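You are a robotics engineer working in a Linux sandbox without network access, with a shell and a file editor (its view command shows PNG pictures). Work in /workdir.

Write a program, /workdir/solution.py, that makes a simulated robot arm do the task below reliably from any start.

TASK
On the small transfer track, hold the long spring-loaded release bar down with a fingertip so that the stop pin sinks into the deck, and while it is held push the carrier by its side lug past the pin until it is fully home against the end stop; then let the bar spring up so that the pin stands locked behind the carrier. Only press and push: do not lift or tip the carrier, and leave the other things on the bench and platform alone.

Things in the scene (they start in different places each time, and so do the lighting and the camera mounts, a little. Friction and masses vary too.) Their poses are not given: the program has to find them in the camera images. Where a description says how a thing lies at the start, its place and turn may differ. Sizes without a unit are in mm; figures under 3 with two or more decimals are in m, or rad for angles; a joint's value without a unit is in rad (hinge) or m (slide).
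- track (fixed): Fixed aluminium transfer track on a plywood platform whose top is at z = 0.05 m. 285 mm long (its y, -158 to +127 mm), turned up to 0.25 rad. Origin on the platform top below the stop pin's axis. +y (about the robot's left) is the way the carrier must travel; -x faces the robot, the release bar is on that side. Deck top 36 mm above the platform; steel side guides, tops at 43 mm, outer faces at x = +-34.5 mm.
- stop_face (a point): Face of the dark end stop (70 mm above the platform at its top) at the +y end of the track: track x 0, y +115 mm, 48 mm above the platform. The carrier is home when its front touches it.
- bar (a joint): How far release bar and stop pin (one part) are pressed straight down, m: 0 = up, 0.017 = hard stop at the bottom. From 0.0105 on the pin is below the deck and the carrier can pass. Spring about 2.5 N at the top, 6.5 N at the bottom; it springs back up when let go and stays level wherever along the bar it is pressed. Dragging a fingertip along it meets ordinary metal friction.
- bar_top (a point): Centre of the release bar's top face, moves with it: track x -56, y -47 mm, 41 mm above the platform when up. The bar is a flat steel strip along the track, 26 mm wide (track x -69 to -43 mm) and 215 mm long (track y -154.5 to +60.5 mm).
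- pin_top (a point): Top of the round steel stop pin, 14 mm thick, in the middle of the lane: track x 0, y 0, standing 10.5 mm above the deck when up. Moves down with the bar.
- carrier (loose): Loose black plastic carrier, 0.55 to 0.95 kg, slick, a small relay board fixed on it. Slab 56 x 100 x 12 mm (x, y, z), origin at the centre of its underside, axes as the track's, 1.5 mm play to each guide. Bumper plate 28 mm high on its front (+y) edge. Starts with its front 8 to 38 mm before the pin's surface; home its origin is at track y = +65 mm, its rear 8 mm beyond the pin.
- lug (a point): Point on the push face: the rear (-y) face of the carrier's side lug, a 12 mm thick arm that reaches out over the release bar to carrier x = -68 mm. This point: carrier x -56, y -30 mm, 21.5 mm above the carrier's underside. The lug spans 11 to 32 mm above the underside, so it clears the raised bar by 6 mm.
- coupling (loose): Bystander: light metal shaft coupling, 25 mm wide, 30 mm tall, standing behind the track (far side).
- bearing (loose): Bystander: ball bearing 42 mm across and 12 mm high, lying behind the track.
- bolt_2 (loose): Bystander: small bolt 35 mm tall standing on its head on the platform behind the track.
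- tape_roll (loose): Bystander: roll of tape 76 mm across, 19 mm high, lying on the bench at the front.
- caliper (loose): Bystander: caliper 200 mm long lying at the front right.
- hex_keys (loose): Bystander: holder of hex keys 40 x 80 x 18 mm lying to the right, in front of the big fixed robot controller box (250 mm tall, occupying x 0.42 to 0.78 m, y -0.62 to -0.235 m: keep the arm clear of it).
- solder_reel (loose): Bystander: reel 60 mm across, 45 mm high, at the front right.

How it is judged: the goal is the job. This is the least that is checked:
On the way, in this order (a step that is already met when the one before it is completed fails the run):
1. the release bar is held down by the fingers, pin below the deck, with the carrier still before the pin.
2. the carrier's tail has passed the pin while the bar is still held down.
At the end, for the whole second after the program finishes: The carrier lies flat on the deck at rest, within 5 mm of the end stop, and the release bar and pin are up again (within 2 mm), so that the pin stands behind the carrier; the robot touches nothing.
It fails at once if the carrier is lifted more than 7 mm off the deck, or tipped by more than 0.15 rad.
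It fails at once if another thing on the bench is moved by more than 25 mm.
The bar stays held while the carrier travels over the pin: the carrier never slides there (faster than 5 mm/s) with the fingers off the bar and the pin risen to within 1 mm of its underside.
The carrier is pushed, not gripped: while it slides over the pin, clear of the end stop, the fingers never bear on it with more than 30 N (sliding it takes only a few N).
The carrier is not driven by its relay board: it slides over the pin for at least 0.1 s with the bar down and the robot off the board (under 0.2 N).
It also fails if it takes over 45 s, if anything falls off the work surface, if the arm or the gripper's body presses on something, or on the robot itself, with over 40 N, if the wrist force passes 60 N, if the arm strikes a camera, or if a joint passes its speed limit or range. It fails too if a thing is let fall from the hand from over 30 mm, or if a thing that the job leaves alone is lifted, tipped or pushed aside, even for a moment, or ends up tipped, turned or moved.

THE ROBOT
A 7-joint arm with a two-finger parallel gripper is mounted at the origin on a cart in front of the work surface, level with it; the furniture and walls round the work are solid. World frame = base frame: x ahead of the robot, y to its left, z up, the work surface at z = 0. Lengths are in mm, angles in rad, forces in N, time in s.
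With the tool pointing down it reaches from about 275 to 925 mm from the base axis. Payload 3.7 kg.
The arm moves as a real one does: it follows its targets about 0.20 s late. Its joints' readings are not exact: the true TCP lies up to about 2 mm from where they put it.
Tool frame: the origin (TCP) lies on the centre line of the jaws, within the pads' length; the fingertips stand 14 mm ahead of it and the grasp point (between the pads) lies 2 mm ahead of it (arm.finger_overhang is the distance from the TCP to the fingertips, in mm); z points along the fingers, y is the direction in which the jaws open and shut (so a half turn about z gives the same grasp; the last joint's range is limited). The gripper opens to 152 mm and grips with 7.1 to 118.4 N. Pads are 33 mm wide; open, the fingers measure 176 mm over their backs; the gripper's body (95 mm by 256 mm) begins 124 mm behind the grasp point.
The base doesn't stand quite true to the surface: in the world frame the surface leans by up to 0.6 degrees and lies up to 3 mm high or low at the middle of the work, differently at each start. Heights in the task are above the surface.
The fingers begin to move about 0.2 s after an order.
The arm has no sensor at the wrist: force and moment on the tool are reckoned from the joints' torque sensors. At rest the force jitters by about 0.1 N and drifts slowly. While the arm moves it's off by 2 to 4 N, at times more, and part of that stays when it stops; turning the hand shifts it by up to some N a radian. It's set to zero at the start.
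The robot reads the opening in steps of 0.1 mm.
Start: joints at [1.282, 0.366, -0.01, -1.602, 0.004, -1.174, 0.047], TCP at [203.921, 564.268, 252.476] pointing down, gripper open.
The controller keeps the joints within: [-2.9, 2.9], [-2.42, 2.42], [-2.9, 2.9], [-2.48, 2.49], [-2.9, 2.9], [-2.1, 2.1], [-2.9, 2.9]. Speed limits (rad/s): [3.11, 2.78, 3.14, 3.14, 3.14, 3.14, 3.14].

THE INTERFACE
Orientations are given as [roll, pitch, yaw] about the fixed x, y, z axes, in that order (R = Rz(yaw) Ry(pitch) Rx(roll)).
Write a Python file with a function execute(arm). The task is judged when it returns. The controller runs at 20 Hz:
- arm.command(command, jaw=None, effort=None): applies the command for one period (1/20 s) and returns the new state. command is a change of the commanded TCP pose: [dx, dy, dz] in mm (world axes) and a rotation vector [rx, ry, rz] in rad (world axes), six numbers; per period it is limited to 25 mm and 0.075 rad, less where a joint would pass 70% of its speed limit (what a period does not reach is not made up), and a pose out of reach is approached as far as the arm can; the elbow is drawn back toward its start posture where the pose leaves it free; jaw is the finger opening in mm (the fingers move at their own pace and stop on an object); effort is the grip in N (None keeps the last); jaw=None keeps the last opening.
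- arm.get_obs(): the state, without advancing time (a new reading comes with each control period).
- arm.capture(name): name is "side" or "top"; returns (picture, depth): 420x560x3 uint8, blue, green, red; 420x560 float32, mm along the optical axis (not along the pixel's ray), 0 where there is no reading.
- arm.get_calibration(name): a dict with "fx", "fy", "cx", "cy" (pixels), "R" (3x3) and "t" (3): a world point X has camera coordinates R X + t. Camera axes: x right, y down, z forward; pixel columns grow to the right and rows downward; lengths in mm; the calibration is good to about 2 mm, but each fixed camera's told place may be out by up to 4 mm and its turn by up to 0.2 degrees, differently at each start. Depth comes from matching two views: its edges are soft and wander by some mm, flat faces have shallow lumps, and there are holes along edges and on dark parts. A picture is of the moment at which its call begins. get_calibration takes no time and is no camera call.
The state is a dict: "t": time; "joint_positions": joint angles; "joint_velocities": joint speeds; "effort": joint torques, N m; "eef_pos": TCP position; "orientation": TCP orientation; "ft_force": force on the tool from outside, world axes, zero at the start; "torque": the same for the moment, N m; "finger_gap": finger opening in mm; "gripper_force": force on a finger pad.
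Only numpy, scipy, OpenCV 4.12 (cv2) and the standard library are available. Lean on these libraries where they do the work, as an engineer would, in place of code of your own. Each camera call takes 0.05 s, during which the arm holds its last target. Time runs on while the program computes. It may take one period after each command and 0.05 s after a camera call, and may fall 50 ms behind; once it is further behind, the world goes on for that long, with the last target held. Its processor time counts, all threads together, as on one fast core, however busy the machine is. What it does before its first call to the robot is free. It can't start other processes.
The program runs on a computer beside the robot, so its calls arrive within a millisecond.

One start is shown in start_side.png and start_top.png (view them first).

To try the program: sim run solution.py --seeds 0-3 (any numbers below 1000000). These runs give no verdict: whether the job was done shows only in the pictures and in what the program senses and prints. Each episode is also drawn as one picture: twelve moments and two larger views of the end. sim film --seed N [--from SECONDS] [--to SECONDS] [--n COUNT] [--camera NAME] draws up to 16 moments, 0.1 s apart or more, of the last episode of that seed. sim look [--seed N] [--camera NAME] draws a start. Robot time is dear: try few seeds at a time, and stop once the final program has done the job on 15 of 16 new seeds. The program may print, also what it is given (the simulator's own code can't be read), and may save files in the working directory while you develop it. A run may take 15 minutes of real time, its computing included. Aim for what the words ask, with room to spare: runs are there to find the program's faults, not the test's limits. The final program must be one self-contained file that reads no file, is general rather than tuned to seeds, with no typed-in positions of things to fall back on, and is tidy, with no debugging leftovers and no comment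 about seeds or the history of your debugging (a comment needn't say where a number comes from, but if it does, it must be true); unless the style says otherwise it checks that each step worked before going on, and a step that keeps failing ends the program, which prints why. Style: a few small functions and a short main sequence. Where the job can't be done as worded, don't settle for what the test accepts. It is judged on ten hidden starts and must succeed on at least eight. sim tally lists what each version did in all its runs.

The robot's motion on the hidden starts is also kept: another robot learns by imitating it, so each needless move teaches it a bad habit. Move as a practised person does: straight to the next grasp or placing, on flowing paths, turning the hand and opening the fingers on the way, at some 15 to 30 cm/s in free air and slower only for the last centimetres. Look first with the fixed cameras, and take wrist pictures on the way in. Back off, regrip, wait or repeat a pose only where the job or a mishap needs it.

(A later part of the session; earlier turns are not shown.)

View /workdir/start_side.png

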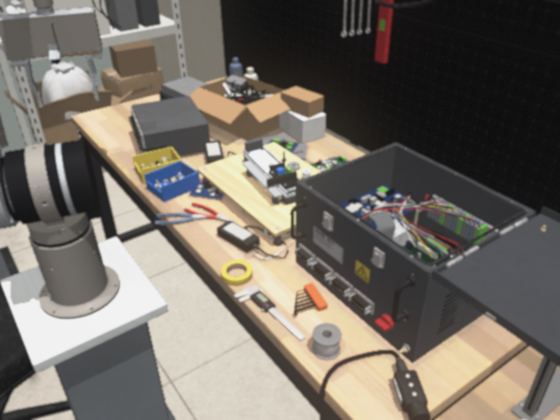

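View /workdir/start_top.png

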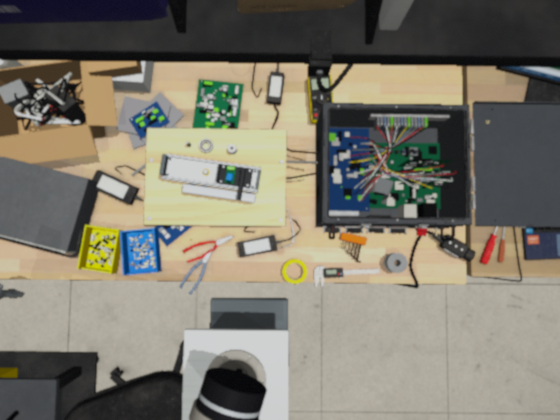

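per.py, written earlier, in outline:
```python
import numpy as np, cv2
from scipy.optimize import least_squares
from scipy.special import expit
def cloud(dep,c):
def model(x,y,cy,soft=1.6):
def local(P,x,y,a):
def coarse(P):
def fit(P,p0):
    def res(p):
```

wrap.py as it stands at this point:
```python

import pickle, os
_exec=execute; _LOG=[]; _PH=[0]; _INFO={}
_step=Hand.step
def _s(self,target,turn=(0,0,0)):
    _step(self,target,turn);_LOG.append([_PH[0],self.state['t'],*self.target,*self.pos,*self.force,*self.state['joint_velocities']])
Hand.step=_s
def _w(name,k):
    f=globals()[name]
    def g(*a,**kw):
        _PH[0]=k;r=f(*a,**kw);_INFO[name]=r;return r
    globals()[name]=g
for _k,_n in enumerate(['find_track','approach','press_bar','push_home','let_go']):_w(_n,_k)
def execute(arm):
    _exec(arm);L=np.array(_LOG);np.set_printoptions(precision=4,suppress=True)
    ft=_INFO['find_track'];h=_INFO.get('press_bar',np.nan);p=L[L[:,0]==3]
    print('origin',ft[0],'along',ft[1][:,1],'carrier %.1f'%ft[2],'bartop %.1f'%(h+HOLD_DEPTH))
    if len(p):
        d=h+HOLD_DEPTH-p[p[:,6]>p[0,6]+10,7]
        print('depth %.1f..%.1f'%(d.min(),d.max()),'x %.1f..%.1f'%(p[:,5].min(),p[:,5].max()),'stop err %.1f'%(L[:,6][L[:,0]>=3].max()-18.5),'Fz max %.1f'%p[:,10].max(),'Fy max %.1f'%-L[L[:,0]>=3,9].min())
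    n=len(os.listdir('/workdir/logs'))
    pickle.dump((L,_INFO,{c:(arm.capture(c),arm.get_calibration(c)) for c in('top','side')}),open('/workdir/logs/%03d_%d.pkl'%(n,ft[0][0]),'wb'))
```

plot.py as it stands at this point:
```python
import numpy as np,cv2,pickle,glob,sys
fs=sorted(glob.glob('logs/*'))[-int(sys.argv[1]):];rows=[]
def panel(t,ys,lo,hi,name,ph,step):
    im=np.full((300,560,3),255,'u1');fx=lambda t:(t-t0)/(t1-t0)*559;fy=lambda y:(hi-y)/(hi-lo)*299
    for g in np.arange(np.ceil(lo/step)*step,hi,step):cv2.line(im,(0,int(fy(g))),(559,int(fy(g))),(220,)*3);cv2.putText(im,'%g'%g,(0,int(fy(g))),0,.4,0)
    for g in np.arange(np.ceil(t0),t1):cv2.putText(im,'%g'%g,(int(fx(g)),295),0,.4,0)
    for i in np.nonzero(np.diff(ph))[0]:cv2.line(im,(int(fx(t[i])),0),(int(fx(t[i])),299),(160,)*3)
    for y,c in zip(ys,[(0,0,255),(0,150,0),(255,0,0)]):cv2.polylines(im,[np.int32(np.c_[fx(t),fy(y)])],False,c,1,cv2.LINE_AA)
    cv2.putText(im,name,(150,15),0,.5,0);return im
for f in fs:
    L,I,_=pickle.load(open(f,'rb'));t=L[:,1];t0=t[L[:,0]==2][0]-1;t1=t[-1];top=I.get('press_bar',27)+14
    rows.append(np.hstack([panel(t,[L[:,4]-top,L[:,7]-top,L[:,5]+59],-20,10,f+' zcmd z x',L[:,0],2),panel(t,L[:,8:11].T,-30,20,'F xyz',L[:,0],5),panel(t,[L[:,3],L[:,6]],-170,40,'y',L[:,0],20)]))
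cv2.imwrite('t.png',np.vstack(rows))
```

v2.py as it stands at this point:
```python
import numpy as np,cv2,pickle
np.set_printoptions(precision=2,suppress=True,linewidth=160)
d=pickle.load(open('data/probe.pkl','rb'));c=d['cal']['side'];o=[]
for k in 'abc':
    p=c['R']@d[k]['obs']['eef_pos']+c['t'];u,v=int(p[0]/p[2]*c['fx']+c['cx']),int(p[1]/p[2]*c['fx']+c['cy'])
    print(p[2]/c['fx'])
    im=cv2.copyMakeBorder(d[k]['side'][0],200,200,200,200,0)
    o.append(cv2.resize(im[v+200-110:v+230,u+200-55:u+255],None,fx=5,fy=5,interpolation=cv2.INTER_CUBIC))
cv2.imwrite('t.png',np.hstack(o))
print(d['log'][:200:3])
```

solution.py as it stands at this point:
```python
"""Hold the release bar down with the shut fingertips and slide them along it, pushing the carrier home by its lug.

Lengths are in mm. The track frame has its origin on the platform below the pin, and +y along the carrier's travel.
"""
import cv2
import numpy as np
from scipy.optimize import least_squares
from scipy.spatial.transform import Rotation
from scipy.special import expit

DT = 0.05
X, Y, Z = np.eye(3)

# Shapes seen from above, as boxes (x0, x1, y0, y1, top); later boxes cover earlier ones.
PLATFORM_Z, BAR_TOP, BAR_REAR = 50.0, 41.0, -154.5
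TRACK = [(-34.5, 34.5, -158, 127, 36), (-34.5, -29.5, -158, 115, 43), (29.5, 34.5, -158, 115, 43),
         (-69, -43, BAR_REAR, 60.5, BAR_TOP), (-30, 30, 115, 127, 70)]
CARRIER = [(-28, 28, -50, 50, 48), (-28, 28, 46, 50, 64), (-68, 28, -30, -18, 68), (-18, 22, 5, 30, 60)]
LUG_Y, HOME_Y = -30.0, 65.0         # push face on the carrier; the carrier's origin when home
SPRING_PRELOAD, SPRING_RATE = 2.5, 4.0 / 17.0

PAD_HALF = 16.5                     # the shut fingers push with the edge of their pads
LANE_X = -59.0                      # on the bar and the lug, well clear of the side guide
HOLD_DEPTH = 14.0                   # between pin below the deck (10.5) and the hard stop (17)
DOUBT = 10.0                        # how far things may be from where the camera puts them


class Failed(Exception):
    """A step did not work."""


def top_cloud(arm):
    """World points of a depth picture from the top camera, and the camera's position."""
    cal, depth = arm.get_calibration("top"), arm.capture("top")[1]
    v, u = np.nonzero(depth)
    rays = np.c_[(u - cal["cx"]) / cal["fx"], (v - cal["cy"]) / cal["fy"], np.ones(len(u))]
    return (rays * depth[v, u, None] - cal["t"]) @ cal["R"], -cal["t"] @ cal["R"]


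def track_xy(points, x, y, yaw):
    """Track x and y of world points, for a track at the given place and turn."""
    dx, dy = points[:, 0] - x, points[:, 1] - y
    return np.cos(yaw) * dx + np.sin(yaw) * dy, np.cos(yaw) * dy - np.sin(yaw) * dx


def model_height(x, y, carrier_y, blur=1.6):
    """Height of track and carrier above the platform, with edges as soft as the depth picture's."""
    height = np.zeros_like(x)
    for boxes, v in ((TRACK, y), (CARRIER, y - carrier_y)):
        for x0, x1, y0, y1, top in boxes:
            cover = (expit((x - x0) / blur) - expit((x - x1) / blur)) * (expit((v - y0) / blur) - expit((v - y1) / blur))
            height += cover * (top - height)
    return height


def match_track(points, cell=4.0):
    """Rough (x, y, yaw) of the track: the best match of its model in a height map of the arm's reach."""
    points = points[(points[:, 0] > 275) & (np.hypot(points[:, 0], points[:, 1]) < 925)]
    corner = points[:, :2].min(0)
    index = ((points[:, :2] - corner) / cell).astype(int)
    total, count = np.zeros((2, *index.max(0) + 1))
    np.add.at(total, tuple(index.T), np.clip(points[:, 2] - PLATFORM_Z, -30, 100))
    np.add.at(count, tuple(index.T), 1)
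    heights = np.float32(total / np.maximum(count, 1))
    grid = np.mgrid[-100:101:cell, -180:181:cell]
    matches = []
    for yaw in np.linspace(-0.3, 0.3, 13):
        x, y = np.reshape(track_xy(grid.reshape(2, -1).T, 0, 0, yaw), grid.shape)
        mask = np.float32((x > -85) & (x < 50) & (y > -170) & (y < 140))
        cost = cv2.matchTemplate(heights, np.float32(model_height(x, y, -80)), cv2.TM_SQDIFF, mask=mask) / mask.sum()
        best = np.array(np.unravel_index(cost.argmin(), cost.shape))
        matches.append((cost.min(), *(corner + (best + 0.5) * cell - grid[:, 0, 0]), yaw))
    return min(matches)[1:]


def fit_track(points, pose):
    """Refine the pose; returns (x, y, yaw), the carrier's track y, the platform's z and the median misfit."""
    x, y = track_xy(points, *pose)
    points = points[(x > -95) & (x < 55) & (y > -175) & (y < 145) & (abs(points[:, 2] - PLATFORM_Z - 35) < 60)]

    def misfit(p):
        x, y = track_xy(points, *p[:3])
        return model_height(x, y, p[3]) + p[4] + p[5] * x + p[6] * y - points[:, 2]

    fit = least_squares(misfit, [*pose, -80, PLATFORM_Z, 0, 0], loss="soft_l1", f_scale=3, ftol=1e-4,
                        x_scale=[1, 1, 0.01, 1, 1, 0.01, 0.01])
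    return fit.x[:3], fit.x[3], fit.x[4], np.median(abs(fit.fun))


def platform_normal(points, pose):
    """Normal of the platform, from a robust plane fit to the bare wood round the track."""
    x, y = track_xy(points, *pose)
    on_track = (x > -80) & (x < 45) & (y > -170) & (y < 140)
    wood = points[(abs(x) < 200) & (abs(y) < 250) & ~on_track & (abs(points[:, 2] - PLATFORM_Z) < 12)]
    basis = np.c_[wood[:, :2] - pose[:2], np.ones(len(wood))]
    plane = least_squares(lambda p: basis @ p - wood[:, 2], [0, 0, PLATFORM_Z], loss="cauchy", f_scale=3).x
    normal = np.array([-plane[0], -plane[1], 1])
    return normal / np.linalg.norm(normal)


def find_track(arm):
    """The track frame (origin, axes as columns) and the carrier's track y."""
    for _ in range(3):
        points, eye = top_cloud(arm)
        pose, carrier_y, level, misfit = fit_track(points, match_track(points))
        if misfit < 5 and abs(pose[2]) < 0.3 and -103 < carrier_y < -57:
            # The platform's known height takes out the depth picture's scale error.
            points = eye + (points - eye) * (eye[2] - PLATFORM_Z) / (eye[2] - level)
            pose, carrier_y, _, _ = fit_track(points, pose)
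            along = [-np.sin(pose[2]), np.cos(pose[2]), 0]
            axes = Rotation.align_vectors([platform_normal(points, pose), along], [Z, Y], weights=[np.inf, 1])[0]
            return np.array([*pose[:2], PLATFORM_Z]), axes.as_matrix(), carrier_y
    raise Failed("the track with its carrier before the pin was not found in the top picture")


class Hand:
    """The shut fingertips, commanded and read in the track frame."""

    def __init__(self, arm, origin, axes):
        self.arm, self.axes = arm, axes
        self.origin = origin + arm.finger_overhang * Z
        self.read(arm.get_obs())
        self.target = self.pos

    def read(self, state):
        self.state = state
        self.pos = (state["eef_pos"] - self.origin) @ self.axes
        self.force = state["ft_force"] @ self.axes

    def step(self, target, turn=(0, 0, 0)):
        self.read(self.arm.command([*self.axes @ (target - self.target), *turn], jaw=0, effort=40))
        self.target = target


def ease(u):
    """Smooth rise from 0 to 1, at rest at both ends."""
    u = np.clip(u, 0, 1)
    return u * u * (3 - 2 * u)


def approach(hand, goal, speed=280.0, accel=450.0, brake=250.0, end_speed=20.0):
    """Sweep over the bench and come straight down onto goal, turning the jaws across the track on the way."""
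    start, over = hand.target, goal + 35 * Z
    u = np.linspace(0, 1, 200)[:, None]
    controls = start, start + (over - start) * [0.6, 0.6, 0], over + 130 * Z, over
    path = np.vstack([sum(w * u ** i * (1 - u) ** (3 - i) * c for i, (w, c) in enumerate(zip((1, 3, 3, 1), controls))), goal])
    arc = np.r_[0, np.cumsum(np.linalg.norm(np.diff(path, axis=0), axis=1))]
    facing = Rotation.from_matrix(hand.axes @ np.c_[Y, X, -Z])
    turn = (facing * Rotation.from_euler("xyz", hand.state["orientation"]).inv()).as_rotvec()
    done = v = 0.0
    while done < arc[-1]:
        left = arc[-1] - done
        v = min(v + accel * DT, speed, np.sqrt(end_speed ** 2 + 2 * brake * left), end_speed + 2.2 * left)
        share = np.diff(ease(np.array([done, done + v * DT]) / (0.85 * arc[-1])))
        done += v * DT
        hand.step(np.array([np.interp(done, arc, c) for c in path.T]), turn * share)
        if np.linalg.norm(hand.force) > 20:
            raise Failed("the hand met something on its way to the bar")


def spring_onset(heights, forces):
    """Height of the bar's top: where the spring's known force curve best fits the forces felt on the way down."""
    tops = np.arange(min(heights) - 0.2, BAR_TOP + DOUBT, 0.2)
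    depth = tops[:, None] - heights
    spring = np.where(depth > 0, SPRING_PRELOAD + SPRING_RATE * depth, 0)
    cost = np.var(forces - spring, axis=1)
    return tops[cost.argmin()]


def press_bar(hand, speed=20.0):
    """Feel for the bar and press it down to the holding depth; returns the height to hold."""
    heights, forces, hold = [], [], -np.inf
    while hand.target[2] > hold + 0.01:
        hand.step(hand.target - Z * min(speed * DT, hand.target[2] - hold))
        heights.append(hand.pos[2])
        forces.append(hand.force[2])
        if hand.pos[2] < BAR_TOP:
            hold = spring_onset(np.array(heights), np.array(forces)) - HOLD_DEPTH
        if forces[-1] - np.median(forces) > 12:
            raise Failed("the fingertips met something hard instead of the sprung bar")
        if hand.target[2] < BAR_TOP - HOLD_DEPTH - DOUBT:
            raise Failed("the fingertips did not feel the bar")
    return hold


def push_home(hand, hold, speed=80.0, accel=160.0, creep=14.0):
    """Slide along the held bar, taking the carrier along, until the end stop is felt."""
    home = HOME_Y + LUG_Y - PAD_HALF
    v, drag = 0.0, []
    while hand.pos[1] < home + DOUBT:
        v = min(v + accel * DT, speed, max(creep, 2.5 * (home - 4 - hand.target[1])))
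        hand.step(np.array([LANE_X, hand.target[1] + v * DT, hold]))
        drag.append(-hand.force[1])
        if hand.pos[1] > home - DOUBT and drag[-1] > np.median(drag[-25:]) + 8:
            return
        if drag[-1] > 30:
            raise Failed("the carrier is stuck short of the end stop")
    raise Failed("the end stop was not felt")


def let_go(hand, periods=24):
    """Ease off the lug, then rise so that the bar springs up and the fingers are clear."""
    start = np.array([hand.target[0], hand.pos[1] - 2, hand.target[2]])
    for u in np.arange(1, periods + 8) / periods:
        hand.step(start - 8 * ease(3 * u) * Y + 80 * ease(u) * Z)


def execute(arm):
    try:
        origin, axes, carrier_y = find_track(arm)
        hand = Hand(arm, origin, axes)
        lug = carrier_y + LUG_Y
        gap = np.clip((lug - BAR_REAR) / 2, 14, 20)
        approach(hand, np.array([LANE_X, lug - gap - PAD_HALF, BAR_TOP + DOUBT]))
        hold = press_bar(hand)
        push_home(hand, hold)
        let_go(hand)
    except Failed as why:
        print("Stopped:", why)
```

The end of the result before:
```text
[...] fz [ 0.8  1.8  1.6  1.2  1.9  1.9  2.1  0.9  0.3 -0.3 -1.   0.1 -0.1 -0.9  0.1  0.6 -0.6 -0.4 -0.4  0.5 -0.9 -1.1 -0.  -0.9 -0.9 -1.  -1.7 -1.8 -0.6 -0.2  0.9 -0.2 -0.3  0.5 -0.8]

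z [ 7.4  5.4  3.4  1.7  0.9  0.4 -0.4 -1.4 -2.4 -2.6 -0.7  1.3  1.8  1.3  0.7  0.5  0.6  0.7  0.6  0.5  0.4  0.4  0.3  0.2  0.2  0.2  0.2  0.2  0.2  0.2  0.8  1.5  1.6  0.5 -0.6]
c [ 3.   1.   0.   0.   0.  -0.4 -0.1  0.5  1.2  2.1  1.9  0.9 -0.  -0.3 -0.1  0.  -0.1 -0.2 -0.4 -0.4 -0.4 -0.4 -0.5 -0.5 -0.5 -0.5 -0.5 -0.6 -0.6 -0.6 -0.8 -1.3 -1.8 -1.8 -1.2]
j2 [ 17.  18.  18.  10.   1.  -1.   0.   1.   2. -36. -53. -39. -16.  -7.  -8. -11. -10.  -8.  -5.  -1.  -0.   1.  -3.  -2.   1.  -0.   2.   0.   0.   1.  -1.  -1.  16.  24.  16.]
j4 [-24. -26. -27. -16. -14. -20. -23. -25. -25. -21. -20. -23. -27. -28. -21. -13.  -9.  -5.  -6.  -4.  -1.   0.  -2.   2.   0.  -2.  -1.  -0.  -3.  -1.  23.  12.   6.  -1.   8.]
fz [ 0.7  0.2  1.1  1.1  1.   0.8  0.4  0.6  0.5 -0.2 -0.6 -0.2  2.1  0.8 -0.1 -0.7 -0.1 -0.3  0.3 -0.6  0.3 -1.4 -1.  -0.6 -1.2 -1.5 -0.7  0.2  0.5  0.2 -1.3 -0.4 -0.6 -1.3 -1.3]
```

```bash
cd /workdir; python3 - <<'E'
s=open('solution.py').read()
a=s.index('def spring_onset');b=s.index('def let_go')
s=s[:a]+'''def spring_onset(heights, forces, memory=0.8):
    """Height of the bar's top: where the spring's force curve best fits the forces felt on the way down.

    The force reading wanders, so each residual counts only as far as it differs from the one before.
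    """
    tops = np.arange(heights.min() - 0.5, BAR_TOP + DOUBT, 0.1)
    depth = tops[:, None] - heights
    residual = forces - SPRING_PRELOAD * np.clip(depth, 0, 1) - SPRING_RATE * np.maximum(depth, 0)
    return tops[np.var(residual[:, 1:] - memory * residual[:, :-1], axis=1).argmin()]


def press_bar(hand, speed=16.0):
    """Feel for the bar and press it until the pin is just below the deck; returns the height of its top."""
    felt, top = [], -np.inf
    while hand.target[2] > top - PRESS_DEPTH + 0.01:
        hand.step(hand.target - Z * min(speed * DT, hand.target[2] - top + PRESS_DEPTH))
        felt.append((hand.pos[2], hand.force[2]))
        heights, forces = np.transpose(felt)
        if hand.pos[2] < BAR_TOP:
            top = spring_onset(heights, forces)
        if forces[-1] - np.median(forces) > 12:
            raise Failed("the fingertips met something hard instead of the sprung bar")
        if hand.target[2] < BAR_TOP - PRESS_DEPTH - DOUBT:
            raise Failed("the fingertips did not feel the bar")
    return top


def push_home(hand, top, speed=70.0, accel=140.0, creep=14.0):
    """Slide along the held bar, taking the carrier along, until the end stop is felt."""
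    home = HOME_Y + LUG_Y - PAD_HALF
    v, drag, level = 0.0, [], hand.target[2]
    while hand.pos[1] < home + DOUBT:
        v = min(v + accel * DT, speed, max(creep, 2.5 * (home - hand.target[1])))
        sag = top - HOLD_DEPTH - hand.pos[2] if len(drag) > 6 else 0.0
        level += 0.1 * sag
        hand.step(np.array([LANE_X, hand.target[1] + v * DT, level + 0.5 * sag]))
        drag.append(-hand.force[1])
        if hand.pos[1] > home - DOUBT and drag[-1] > np.median(drag[-25:]) + 8:
            return
        if drag[-1] > 30:
            raise Failed("the carrier is stuck short of the end stop")
    raise Failed("the end stop was not felt")


'''+s[b:]
s=s.replace("DOUBT = 10.0 ","PRESS_DEPTH = 12.5\nDOUBT = 10.0 ").replace("hold = press_bar(hand)","top = press_bar(hand)").replace("push_home(hand, hold)","push_home(hand, top)")
open('solution.py','w').write(s)
w=open('wrap.py').read()
w=w.replace("h=_INFO.get('press_bar',np.nan)","h=_INFO.get('press_bar',np.nan)-HOLD_DEPTH")
w=w.replace("    _step(self,target,turn);","    _INFO['h']=self;_step(self,target,turn);")
w=w.replace("    n=len(os","""    caps={c:(arm.capture(c),arm.get_calibration(c)) for c in('top','side')};hand=_INFO.pop('h')
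    if TRUTH:
        tr=[]
        for k,y in enumerate((0,p[0,6])):
            _PH[0]=5;a=hand.target.copy();g=np.array([LANE_X,y,h+HOLD_DEPTH+12])
            for i in range(1,31):hand.step(a+(g-a)*ease(i/30))
            _PH[0]=6+k
            for i in range(28):hand.step(hand.target-.8*Z)
            f0=hand.force[2]
            while hand.force[2]<f0+9:hand.step(hand.target-.3*Z)
            tr.append((y,hand.pos[2]+17.05));_PH[0]=5
            for i in range(8):hand.step(hand.target+4*Z)
        tr=np.array(tr[::-1]);_INFO['truth']=tr;q=p[p[:,6]>p[0,6]+15];d=np.interp(q[:,6],*tr.T)-q[:,7]
        print('true top start %.1f end %.1f'%tuple(tr[:,1]),'TRUE depth %.1f..%.1f'%(d.min(),d.max()));_INFO.pop('h');_INFO['all']=np.array(_LOG)
    n=len(os""").replace("_INFO,{c:(arm.capture(c),arm.get_calibration(c)) for c in('top','side')})","_INFO,caps)")
open('wrap.py','w').write(w)
E
sed -i "s/I.get('press_bar',27)+14/I.get('press_bar',41)/" plot.py
rm logs/*; (cat solution.py wrap.py; echo TRUTH=1) > dev.py; sim run dev.py --seeds 1,3,4,6,7 || sim run dev.py --seeds 3-7; python3 plot.py 5
```

View /workdir/t.png

```text
seed 1: ran (22.17 s, 0.17 s of it while the program computed)
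  peaks (forces smoothed over 0.04 s; joint_speed as a share of its limit): {'wrist_N': 20.21, 'joint_speed': 0.32}
  printed:
    origin [588.9741  87.904   50.    ] along [-0.2386  0.9711  0.0032] carrier -83.5 bartop 39.8
    depth 14.0..17.5 x -62.1..-58.7 stop err -4.6 Fz max 8.5 Fy max 18.8
    true top start 39.3 end 39.3 TRUE depth 13.4..16.9
seed 3: ran (22.41 s, 0.16 s of it while the program computed)
  peaks (forces smoothed over 0.04 s; joint_speed as a share of its limit): {'wrist_N': 23.05, 'joint_speed': 0.29}
  printed:
    origin [538.7949 119.3703  50.    ] along [-0.0297  0.9996 -0.0029] carrier -81.3 bartop 38.8
    depth 12.5..16.1 x -63.7..-58.8 stop err 2.7 Fz max 8.2 Fy max 19.3
    true top start 37.7 end 38.7 TRUE depth 12.5..15.8
seed 4: ran (22.22 s, 0.17 s of it while the program computed)
  peaks (forces smoothed over 0.04 s; joint_speed as a share of its limit): {'wrist_N': 22.68, 'joint_speed': 0.26}
  printed:
    origin [545.2664  95.1839  50.    ] along [ 0.2046  0.9788 -0.0031] carrier -86.0 bartop 43.7
    depth 13.1..15.4 x -62.2..-58.1 stop err -0.9 Fz max 8.5 Fy max 19.0
    true top start 42.8 end 42.9 TRUE depth 12.7..14.6
seed 6: ran (22.52 s, 0.17 s of it while the program computed)
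  peaks (forces smoothed over 0.04 s; joint_speed as a share of its limit): {'wrist_N': 20.51, 'joint_speed': 0.27}
  printed:
    origin [606.1514  24.4581  50.    ] along [0.0587 0.9983 0.0006] carrier -75.2 bartop 42.7
    depth 14.2..16.8 x -63.7..-58.8 stop err 1.4 Fz max 8.4 Fy max 18.8
    true top start 41.7 end 42.0 TRUE depth 13.4..15.9
seed 7: ran (22.24 s, 0.19 s of it while the program computed)
  peaks (forces smoothed over 0.04 s; joint_speed as a share of its limit): {'wrist_N': 21.39, 'joint_speed': 0.26}
  printed:
    origin [619.2104  33.7896  50.    ] along [0.1396 0.9902 0.0104] carrier -70.1 bartop 43.7
    depth 12.7..16.7 x -63.2..-58.8 stop err -1.6 Fz max 10.0 Fy max 19.0
    true top start 43.1 end 43.0 TRUE depth 12.0..16.0
seed 1 drawn, picture: /workdir/pics/film_17_1.png
seed 3 drawn, picture: /workdir/pics/film_17_3.png
seed 4 drawn, picture: /workdir/pics/film_17_4.png
seed 6 drawn, picture: /workdir/pics/film_17_6.png
seed 7 drawn, picture: /workdir/pics/film_17_7.png
5 run
```

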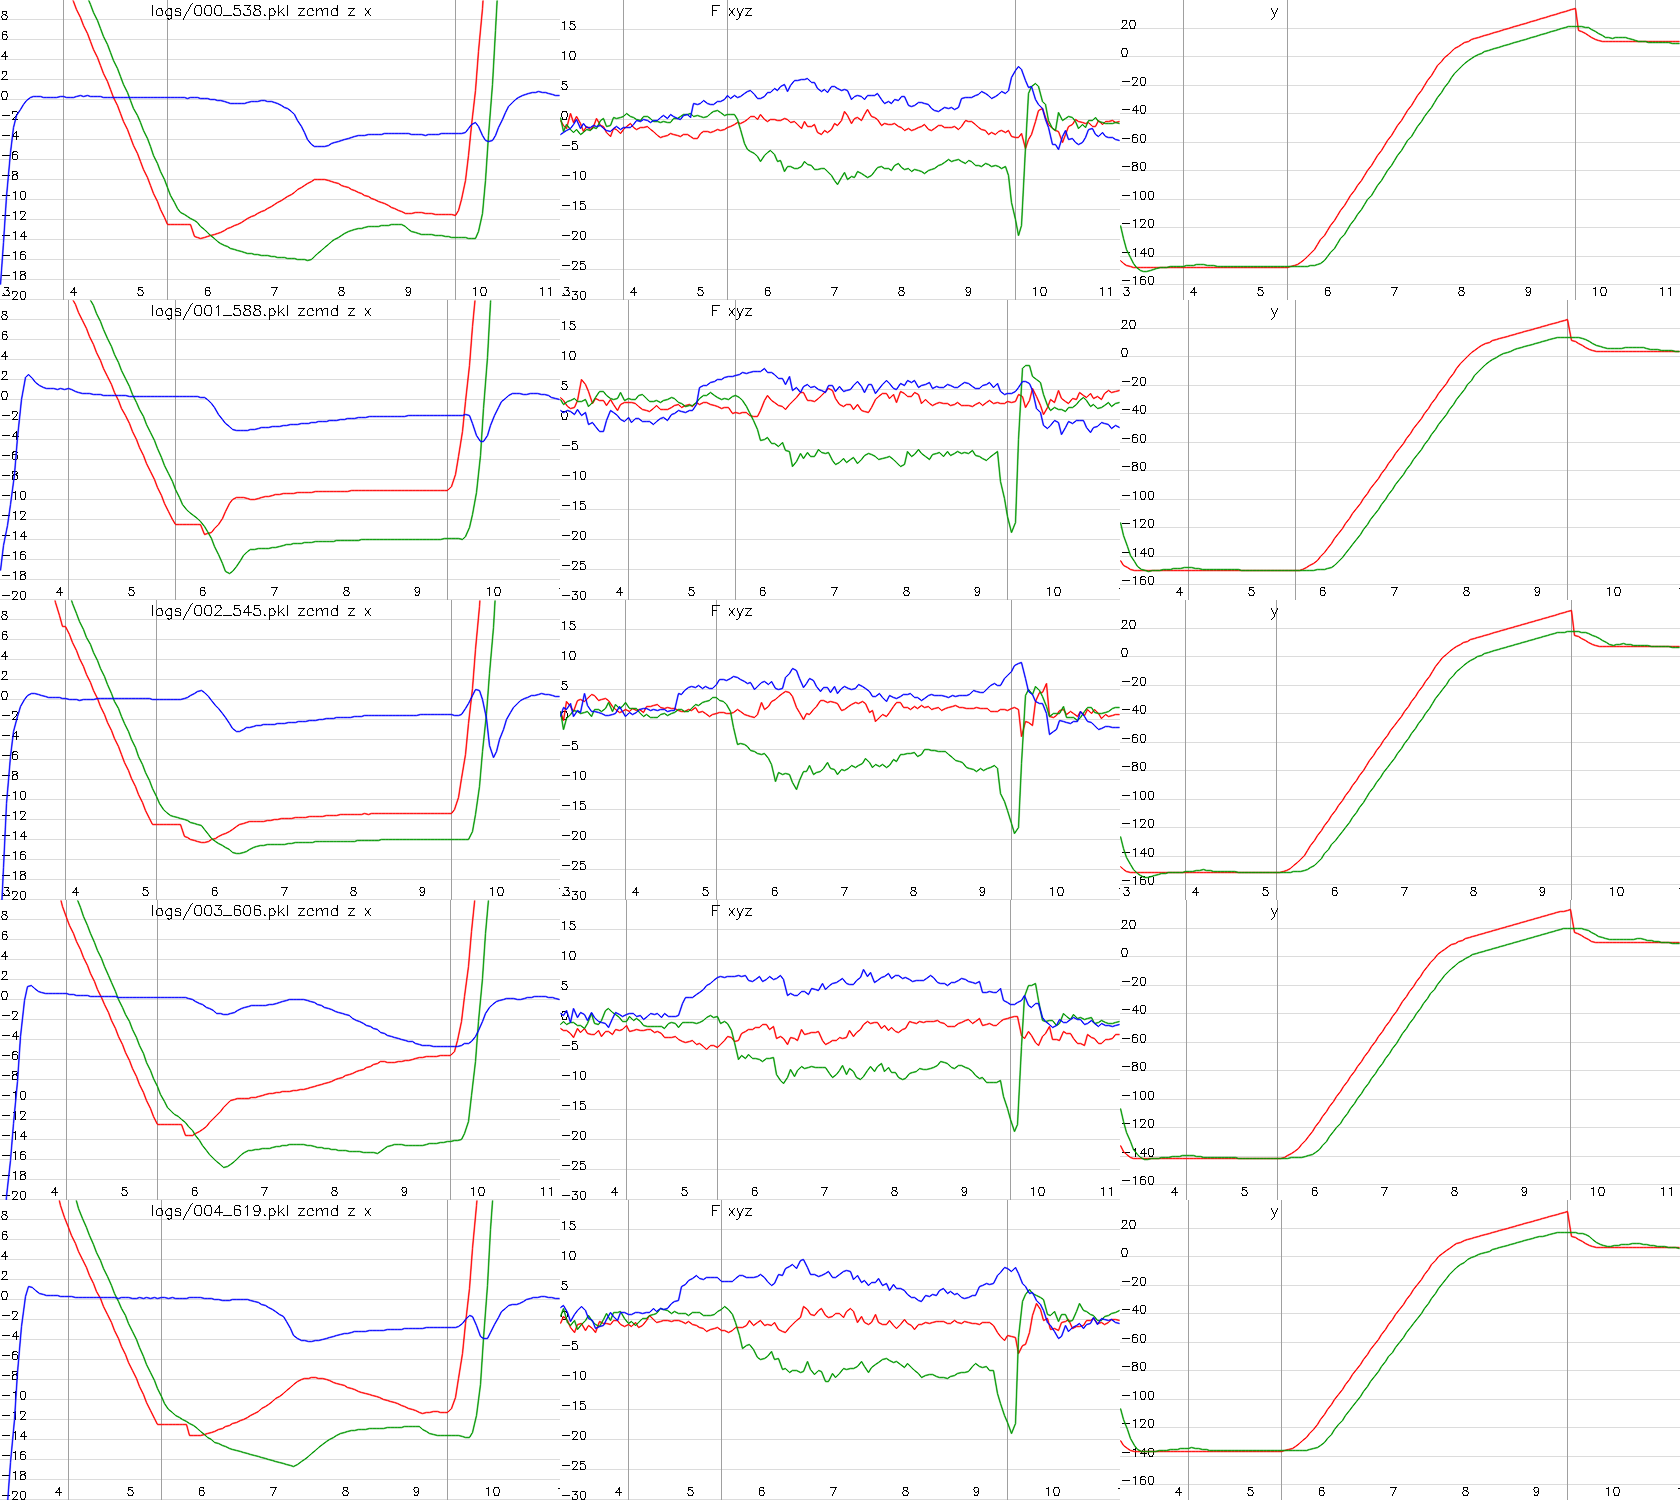

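```bash
cd /workdir; python3 - <<'E'
import numpy as np,pickle,cv2
from per import cloud
d=pickle.load(open('data/probe.pkl','rb'));im=np.full((700,1400,3),255,'u1')
for k,off in(('a',0),('b',700)):
  o=d[k]['obs'];a=o['orientation'][2]-np.pi/2
  for n,col in(('top',(255,0,0)),('side',(0,0,255))):
    P=cloud(d[k][n][1],d['cal'][n])-o['eef_pos'];x=np.cos(a)*P[:,0]+np.sin(a)*P[:,1];y=-np.sin(a)*P[:,0]+np.cos(a)*P[:,1]
    m=(abs(x)<140)&(abs(y)<170)&(P[:,2]>-20)&(P[:,2]<320)
    im[(660-2*P[m,2]).astype(int),(off+350+2*y[m]).astype(int)]=col
  for g in range(-150,151,50):cv2.line(im,(off+350+2*g,0),(off+350+2*g,699),(200,)*3);cv2.putText(im,str(g),(off+350+2*g,20),0,.5,0)
cv2.imwrite('t.png',im)
P=cloud(d['a']['top'][1],d['cal']['top']);m=(P[:,2]>200)&(P[:,2]<270)&(P[:,0]>600)&(P[:,0]<780)&(P[:,1]<-100);print(np.percentile(P[m,1],[99,99.9]))
E
```

View /workdir/t.png

```text
[-235.49168299 -233.72759582]
```

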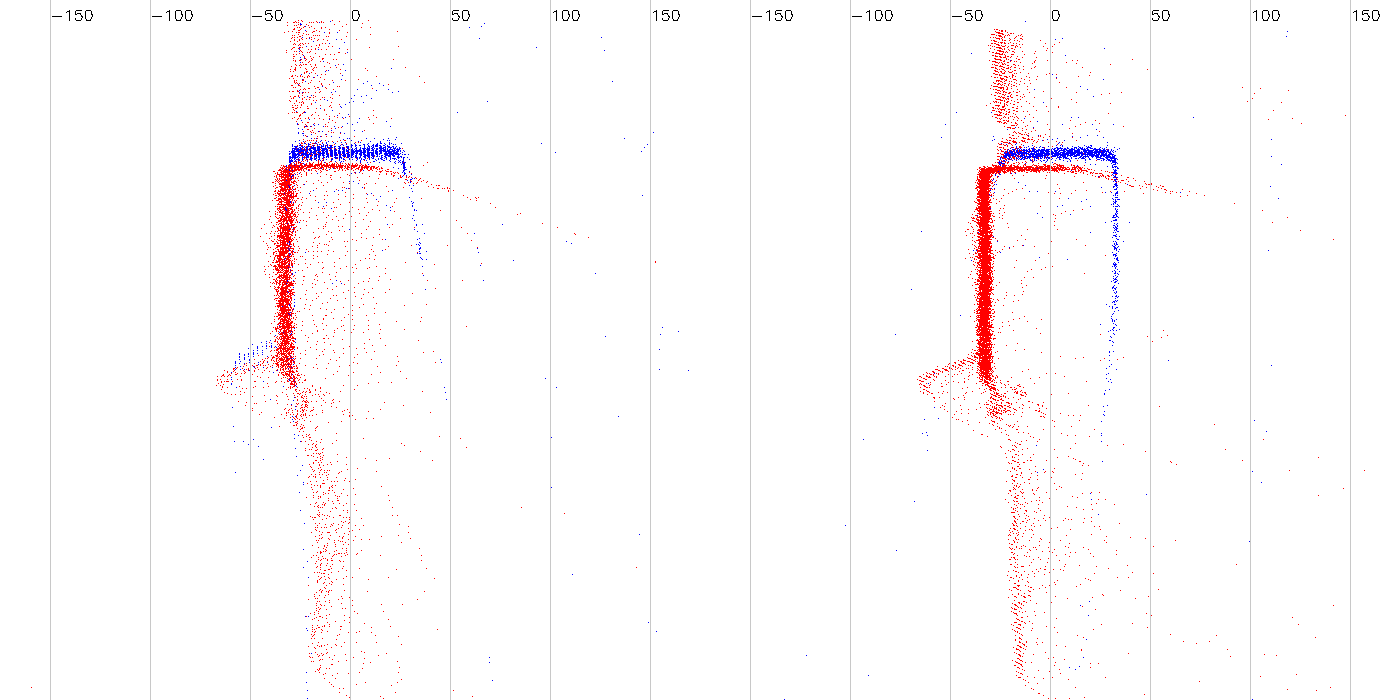

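```bash
cd /workdir; python3 - <<'E'
s=open('solution.py').read()
a=s.index('PAD_HALF =');b=s.index('class Failed')
s=s[:a]+'''PAD_HALF = 16.5                     # the shut fingers push with the edge of their pads
LANE_X = -59.0                      # on the bar and the lug, well clear of the side guide
PRESS_DEPTH, HOLD_DEPTH = 12.5, 14.5    # the pin is below the deck from 10.5; the hard stop is at 17
HEIGHT_DOUBT, PLACE_DOUBT = 10.0, 12.0  # how far things may be from where the camera puts them


'''+s[b:]
a=s.index('def approach')
s=s[:a]+'''def approach(hand, y, speed=280.0, accel=450.0, brake=250.0, end_speed=16.0):
    """Sweep to just above the bar at track y, ending straight down; the jaws shut and turn across it on the way."""
    goal = np.array([LANE_X, y, BAR_TOP + HEIGHT_DOUBT])
    start, over = hand.target, goal + 35 * Z
    reach = (over - start) * [1, 1, 0]
    controls = [start, start + 0.6 * reach, over + 0.18 * np.linalg.norm(reach) * Z, over]
    path = np.vstack([BPoly(np.array(controls)[:, None], [0, 1])(np.linspace(0, 1, 200)), goal])
    arc = np.r_[0, np.cumsum(np.linalg.norm(np.diff(path, axis=0), axis=1))]
    facing = Rotation.from_matrix(hand.axes @ np.c_[Y, X, -Z])
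    turn = (facing * Rotation.from_euler("xyz", hand.state["orientation"]).inv()).as_rotvec()
    done = v = 0.0
    while done < arc[-1]:
        left = arc[-1] - done
        v = min(v + accel * DT, speed, np.sqrt(end_speed ** 2 + 2 * brake * left), end_speed + 2.4 * left)
        share = np.diff(ease(np.array([done, done + v * DT]) / (0.85 * arc[-1])))
        done += v * DT
        hand.step(np.array([np.interp(done, arc, c) for c in path.T]), turn * share)
        if np.linalg.norm(hand.force) > 20:
            raise Failed("the hand met something on its way to the bar")
    if hand.state["finger_gap"] > 3:
        raise Failed("the fingers did not shut")


def spring_onset(heights, forces, memory=0.8):
    """Height of the bar's top: where the spring's force curve best fits the forces felt on the way down.

    The force reading wanders, so each residual counts mostly by how it differs from the one before.
    """
    tops = np.arange(heights.min() - 0.5, BAR_TOP + HEIGHT_DOUBT, 0.1)
    depth = tops[:, None] - heights
    residual = forces - SPRING_PRELOAD * np.clip(depth, 0, 1) - SPRING_RATE * np.maximum(depth, 0)
    return tops[np.var(residual[:, 1:] - memory * residual[:, :-1], axis=1).argmin()]


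def press_bar(hand, speed=16.0):
    """Feel for the bar and press it until the pin is just below the deck; returns the height of its top."""
    felt, top = [], -np.inf
    while (left := hand.target[2] - (top - PRESS_DEPTH)) > 0.01:
        hand.step(hand.target - min(speed * DT, left) * Z)
        felt.append((hand.pos[2], hand.force[2]))
        heights, forces = np.transpose(felt)
        if forces[-1] - np.median(forces) > 12:
            raise Failed("the fingertips met something hard instead of the sprung bar")
        if hand.target[2] < BAR_TOP - PRESS_DEPTH - HEIGHT_DOUBT:
            raise Failed("the fingertips did not feel the bar")
        if hand.pos[2] < BAR_TOP:
            top = spring_onset(heights, forces)
    return top


def push_home(hand, top, speed=70.0, accel=140.0, creep=14.0):
    """Slide along the held bar, taking the carrier along, until the end stop is felt.

    Joint friction pulls the fingertips some mm off their line, so lane and depth are held by PI control.
    """
    home = HOME_Y + LUG_Y - PAD_HALF
    start, rest = hand.target, hand.force[1]
    v, travel, trim, drag = 0.0, 0.0, np.zeros(3), []
    while hand.pos[1] < home + PLACE_DOUBT:
        v = min(v + accel * DT, speed, max(creep, 2.5 * (home + 5 - hand.target[1])))
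        travel += v * DT
        depth = PRESS_DEPTH + (HOLD_DEPTH - PRESS_DEPTH) * ease((hand.pos[1] - start[1]) / 25)
        line = np.array([LANE_X, start[1] + travel, top - depth])
        error = (line - hand.pos) * [1, 0, 1] * ease(travel / 8)
        trim += 0.12 * error
        hand.step(line + trim + 0.6 * error)
        drag.append(rest - hand.force[1])
        if hand.pos[1] > home - PLACE_DOUBT and drag[-1] > np.median(drag[-25:]) + 8:
            return
        if drag[-1] > 24:
            raise Failed("the carrier is stuck short of the end stop")
    raise Failed("the end stop was not felt")


def let_go(hand, back=8.0, rise=65.0, periods=20, lag=6):
    """Ease off the lug, then rise so that the bar springs up and the fingers are clear."""
    start = np.array([hand.target[0], hand.pos[1] - 2, hand.target[2]])
    for u in np.arange(1, periods + lag + 1) / periods:
        hand.step(start - back * ease(3 * u) * Y + rise * ease(u) * Z)


def press_and_push(hand, y, tries=2):
    """Do the job from track y; after a mishap let go and take it up again behind the lug."""
    for tries_left in reversed(range(tries)):
        approach(hand, y)
        try:
            return push_home(hand, press_bar(hand))
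        except Failed as why:
            if not tries_left:
                raise
            print("Trying again:", why)
            y = min(hand.pos[1] - 10, HOME_Y + LUG_Y - PAD_HALF - 2 * PLACE_DOUBT)
        finally:
            let_go(hand)


def check_locked(arm, origin, axes):
    """The bar stands above the bared deck only if the pin has come up behind the carrier."""
    x, y, z = ((top_cloud(arm)[0] - origin) @ axes).T
    rear = (y > BAR_REAR + 8) & (y < -40) & (z < 80)
    bar, deck = z[rear & (abs(x + 56) < 8)], z[rear & (abs(x) < 22)]
    if min(len(bar), len(deck)) < 20:
        raise Failed("the bar is hidden, so it is not known whether it sprang up")
    if np.median(bar) < np.median(deck) - 2:
        raise Failed("the bar has not sprung up")


def execute(arm):
    try:
        origin, axes, carrier_y = find_track(arm)
        lug = carrier_y + LUG_Y
        gap = min(0.55 * (lug - BAR_REAR), 20)     # clear of the lug, yet well on the bar
        press_and_push(Hand(arm, origin, axes), lug - gap - PAD_HALF)
        check_locked(arm, origin, axes)
        print("Done: the carrier is home and the bar is up.")
    except Failed as why:
        print("Stopped:", why)
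'''
s=s.replace("from scipy.optimize","from scipy.interpolate import BPoly\nfrom scipy.optimize")
open('solution.py','w').write(s)
import numpy as np,pickle,glob
for f in sorted(glob.glob('logs/*')):
    L,I,C=pickle.load(open(f,'rb'));from per import cloud
    x,y,z=((cloud(C['top'][0][1],C['top'][1])-I['find_track'][0])@I['find_track'][1]).T
    rear=(y>-146)&(y<-40)&(z<80);b,d=z[rear&(abs(x+56)<8)],z[rear&(abs(x)<22)];print(len(b),len(d),np.median(b)-np.median(d))
E
mkdir -p old; mv logs/* old; (cat solution.py wrap.py; echo TRUTH=1) > dev.py; sim run dev.py --seeds 1,3,6,7,8; python3 plot.py 5
```

View /workdir/t.png

```text
194 542 5.341358361541204
196 556 4.568222642723178
209 560 6.031216297962814
184 532 4.710434748862056
199 559 5.528356204288656
seed 1: ran (21.72 s, 0.17 s of it while the program computed)
  peaks (forces smoothed over 0.04 s; joint_speed as a share of its limit): {'wrist_N': 22.34, 'joint_speed': 0.32}
  printed:
    Done: the carrier is home and the bar is up.
    origin [588.9741  87.904   50.    ] along [-0.2386  0.9711  0.0032] carrier -83.5 bartop 39.8
    depth 14.5..16.7 x -61.5..-58.7 stop err -4.7 Fz max 8.6 Fy max 18.5
    true top start 39.3 end 39.2 TRUE depth 13.8..16.0
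seed 3: ran (21.86 s, 0.16 s of it while the program computed)
  peaks (forces smoothed over 0.04 s; joint_speed as a share of its limit): {'wrist_N': 22.51, 'joint_speed': 0.29}
  printed:
    Done: the carrier is home and the bar is up.
    origin [538.7949 119.3703  50.    ] along [-0.0297  0.9996 -0.0029] carrier -81.3 bartop 38.8
    depth 12.9..16.3 x -61.8..-58.6 stop err 2.7 Fz max 7.0 Fy max 18.7
    true top start 37.9 end 38.8 TRUE depth 12.8..16.0
seed 6: ran (22.17 s, 0.17 s of it while the program computed)
  peaks (forces smoothed over 0.04 s; joint_speed as a share of its limit): {'wrist_N': 20.9, 'joint_speed': 0.27}
  printed:
    Done: the carrier is home and the bar is up.
    origin [606.1514  24.4581  50.    ] along [0.0587 0.9983 0.0006] carrier -75.2 bartop 42.7
    depth 13.8..17.0 x -60.8..-58.6 stop err 1.2 Fz max 7.7 Fy max 19.8
    true top start 41.7 end 42.0 TRUE depth 13.1..16.1
seed 7: ran (21.74 s, 0.19 s of it while the program computed)
  peaks (forces smoothed over 0.04 s; joint_speed as a share of its limit): {'wrist_N': 21.29, 'joint_speed': 0.26}
  printed:
    Done: the carrier is home and the bar is up.
    origin [619.2104  33.7896  50.    ] along [0.1396 0.9902 0.0104] carrier -70.1 bartop 43.6
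    depth 13.4..16.6 x -61.1..-58.6 stop err -1.6 Fz max 10.0 Fy max 19.9
    true top start 43.2 end 43.0 TRUE depth 12.8..16.1
seed 8: ran (21.77 s, 0.17 s of it while the program computed)
  peaks (forces smoothed over 0.04 s; joint_speed as a share of its limit): {'wrist_N': 23.77, 'joint_speed': 0.31}
  printed:
    Done: the carrier is home and the bar is up.
    origin [539.9929 114.3872  50.    ] along [-0.1469  0.9891 -0.0018] carrier -82.8 bartop 39.7
    depth 14.7..16.6 x -60.6..-58.7 stop err 0.1 Fz max 8.4 Fy max 22.0
    true top start 39.2 end 39.6 TRUE depth 14.5..16.1
seed 1 drawn, picture: /workdir/pics/film_22_1.png
seed 3 drawn, picture: /workdir/pics/film_22_3.png
seed 6 drawn, picture: /workdir/pics/film_22_6.png
seed 7 drawn, picture: /workdir/pics/film_22_7.png
seed 8 drawn, picture: /workdir/pics/film_22_8.png
5 run
```

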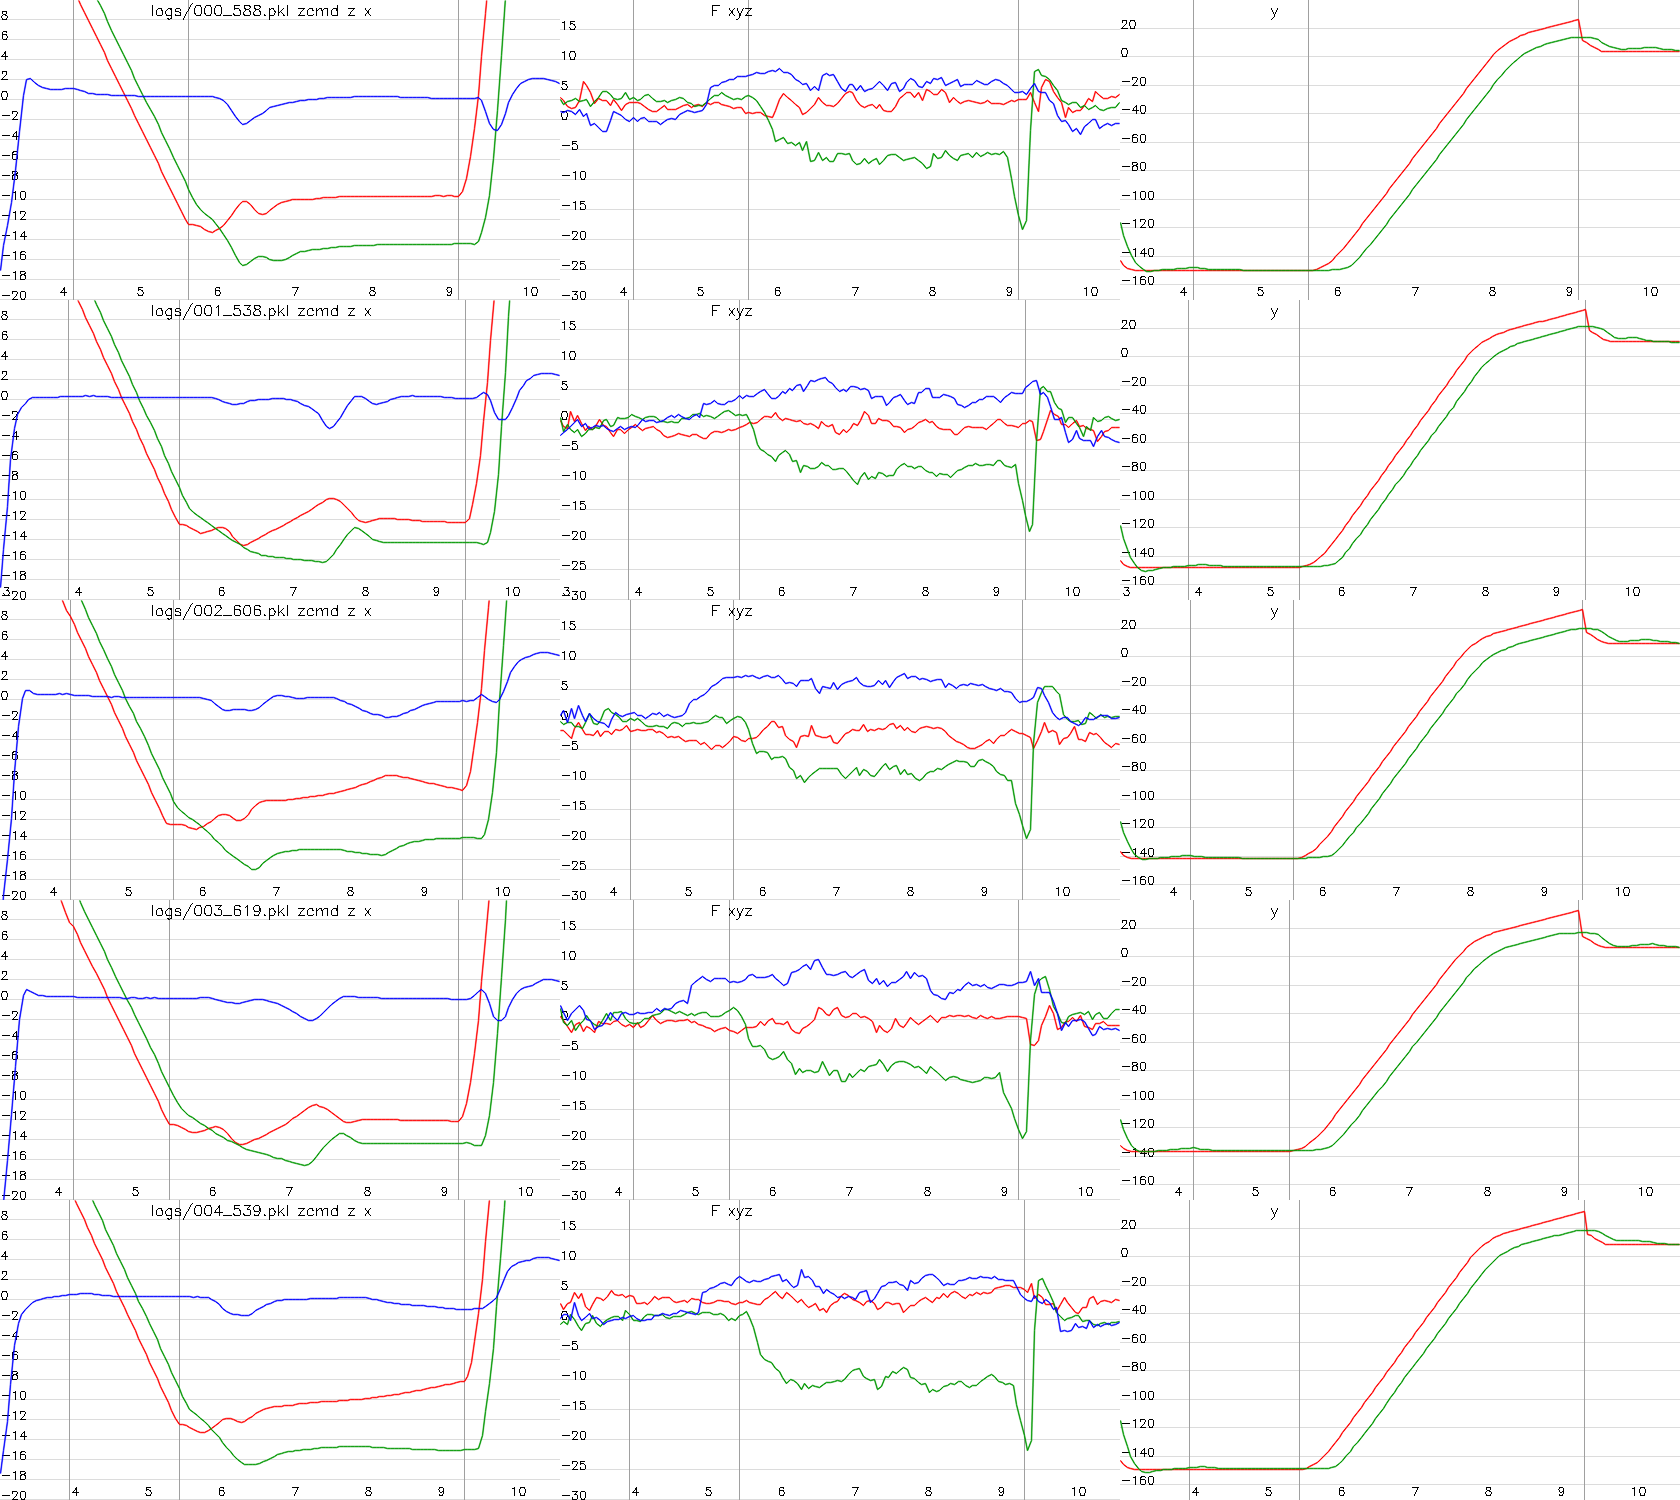

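```bash
cd /workdir; cat > mc.py <<'E'
import numpy as np,pickle,glob
N=[];real=[]
for f in glob.glob('logs/*')+glob.glob('old/*'):
    L,I,_=pickle.load(open(f,'rb'));A=I['all'];tr=I['truth']
    for ph,t in((2,tr[0,1]),(6,tr[1,1]),(7,tr[0,1])):
        q=A[A[:,0]==ph];q=q[q[:,7]>t-14];d=t-q[:,7];real.append((q[:,7],q[:,10],t))
        n=q[:,10]-2.5*np.clip(d+.6,0,1)-.235*np.maximum(d,0);N.append(n-n[0])
print('step noise',np.std(np.concatenate([np.diff(n) for n in N])))
def onset(h,f,mem,pw):
    tops=np.arange(h.min()-.5,51,.1);d=tops[:,None]-h
    r=f-2.5*np.clip(d,0,1)-.235*np.maximum(d,0)
    e=r[:,1:]-mem*r[:,:-1]
    return tops[(np.var(e,axis=1)*e.shape[1]+pw*(tops-41)**2).argmin()]
for mem,pw in((.8,0),(.6,0),(.9,0),(.8,.02),(.6,.02),(.8,.04),(.6,.04),(.4,.04)):
  out=[]
  for scale in(1,1.5):
    rng=np.random.default_rng(0);E=[]
    for k in range(1000):
        a,b=N[rng.integers(len(N))],N[rng.integers(len(N))];n=np.r_[a,a[-1]+rng.choice([-1,1])*b[::-1]-0,np.zeros(40)];n[len(a):]-=n[len(a)]-a[-1];n*=rng.choice([-1,1])*scale
        t=np.clip(rng.normal(41,2.8),35,47);h=55-rng.random()-.8*np.arange(45);d=t-h;f=n[:45]+2.5*np.clip(d+.6,0,1)+.235*np.maximum(d,0);top=-99
        for i in range(2,45):
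            if h[i]<41:top=onset(h[:i+1],f[:i+1],mem,pw)
            if h[i]-3.6<top-12.5:break
        E.append(top-t)
    E=np.array(E);out.append((round(np.median(E),2),(E>2.8).mean(),(E<-1.2).mean()))
  print(mem,pw,out,np.round(np.percentile([onset(h,f,mem,pw)-t for h,f,t in real],[0,50,100]),1))
E
python3 mc.py
```

```text
step noise 0.41092053794362243
0.8 0 [(np.float64(0.59), np.float64(0.007), np.float64(0.006)), (np.float64(0.58), np.float64(0.067), np.float64(0.109))] [0.3 0.7 1. ]
0.6 0 [(np.float64(0.58), np.float64(0.012), np.float64(0.051)), (np.float64(0.55), np.float64(0.074), np.float64(0.161))] [0.4 0.7 1. ]
0.9 0 [(np.float64(0.59), np.float64(0.02), np.float64(0.005)), (np.float64(0.6), np.float64(0.096), np.float64(0.097))] [0.3 0.7 1. ]
0.8 0.02 [(np.float64(0.59), np.float64(0.002), np.float64(0.01)), (np.float64(0.58), np.float64(0.041), np.float64(0.091))] [0.3 0.7 1. ]
0.6 0.02 [(np.float64(0.58), np.float64(0.008), np.float64(0.041)), (np.float64(0.56), np.float64(0.057), np.float64(0.149))] [0.4 0.7 1. ]
0.8 0.04 [(np.float64(0.59), np.float64(0.002), np.float64(0.011)), (np.float64(0.57), np.float64(0.036), np.float64(0.094))] [0.3 0.7 1. ]
0.6 0.04 [(np.float64(0.58), np.float64(0.008), np.float64(0.031)), (np.float64(0.55), np.float64(0.051), np.float64(0.141))] [0.4 0.7 1. ]
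0.4 0.04 [(np.float64(0.56), np.float64(0.023), np.float64(0.083)), (np.float64(0.53), np.float64(0.104), np.float64(0.194))] [0.5 0.7 5.6]
```

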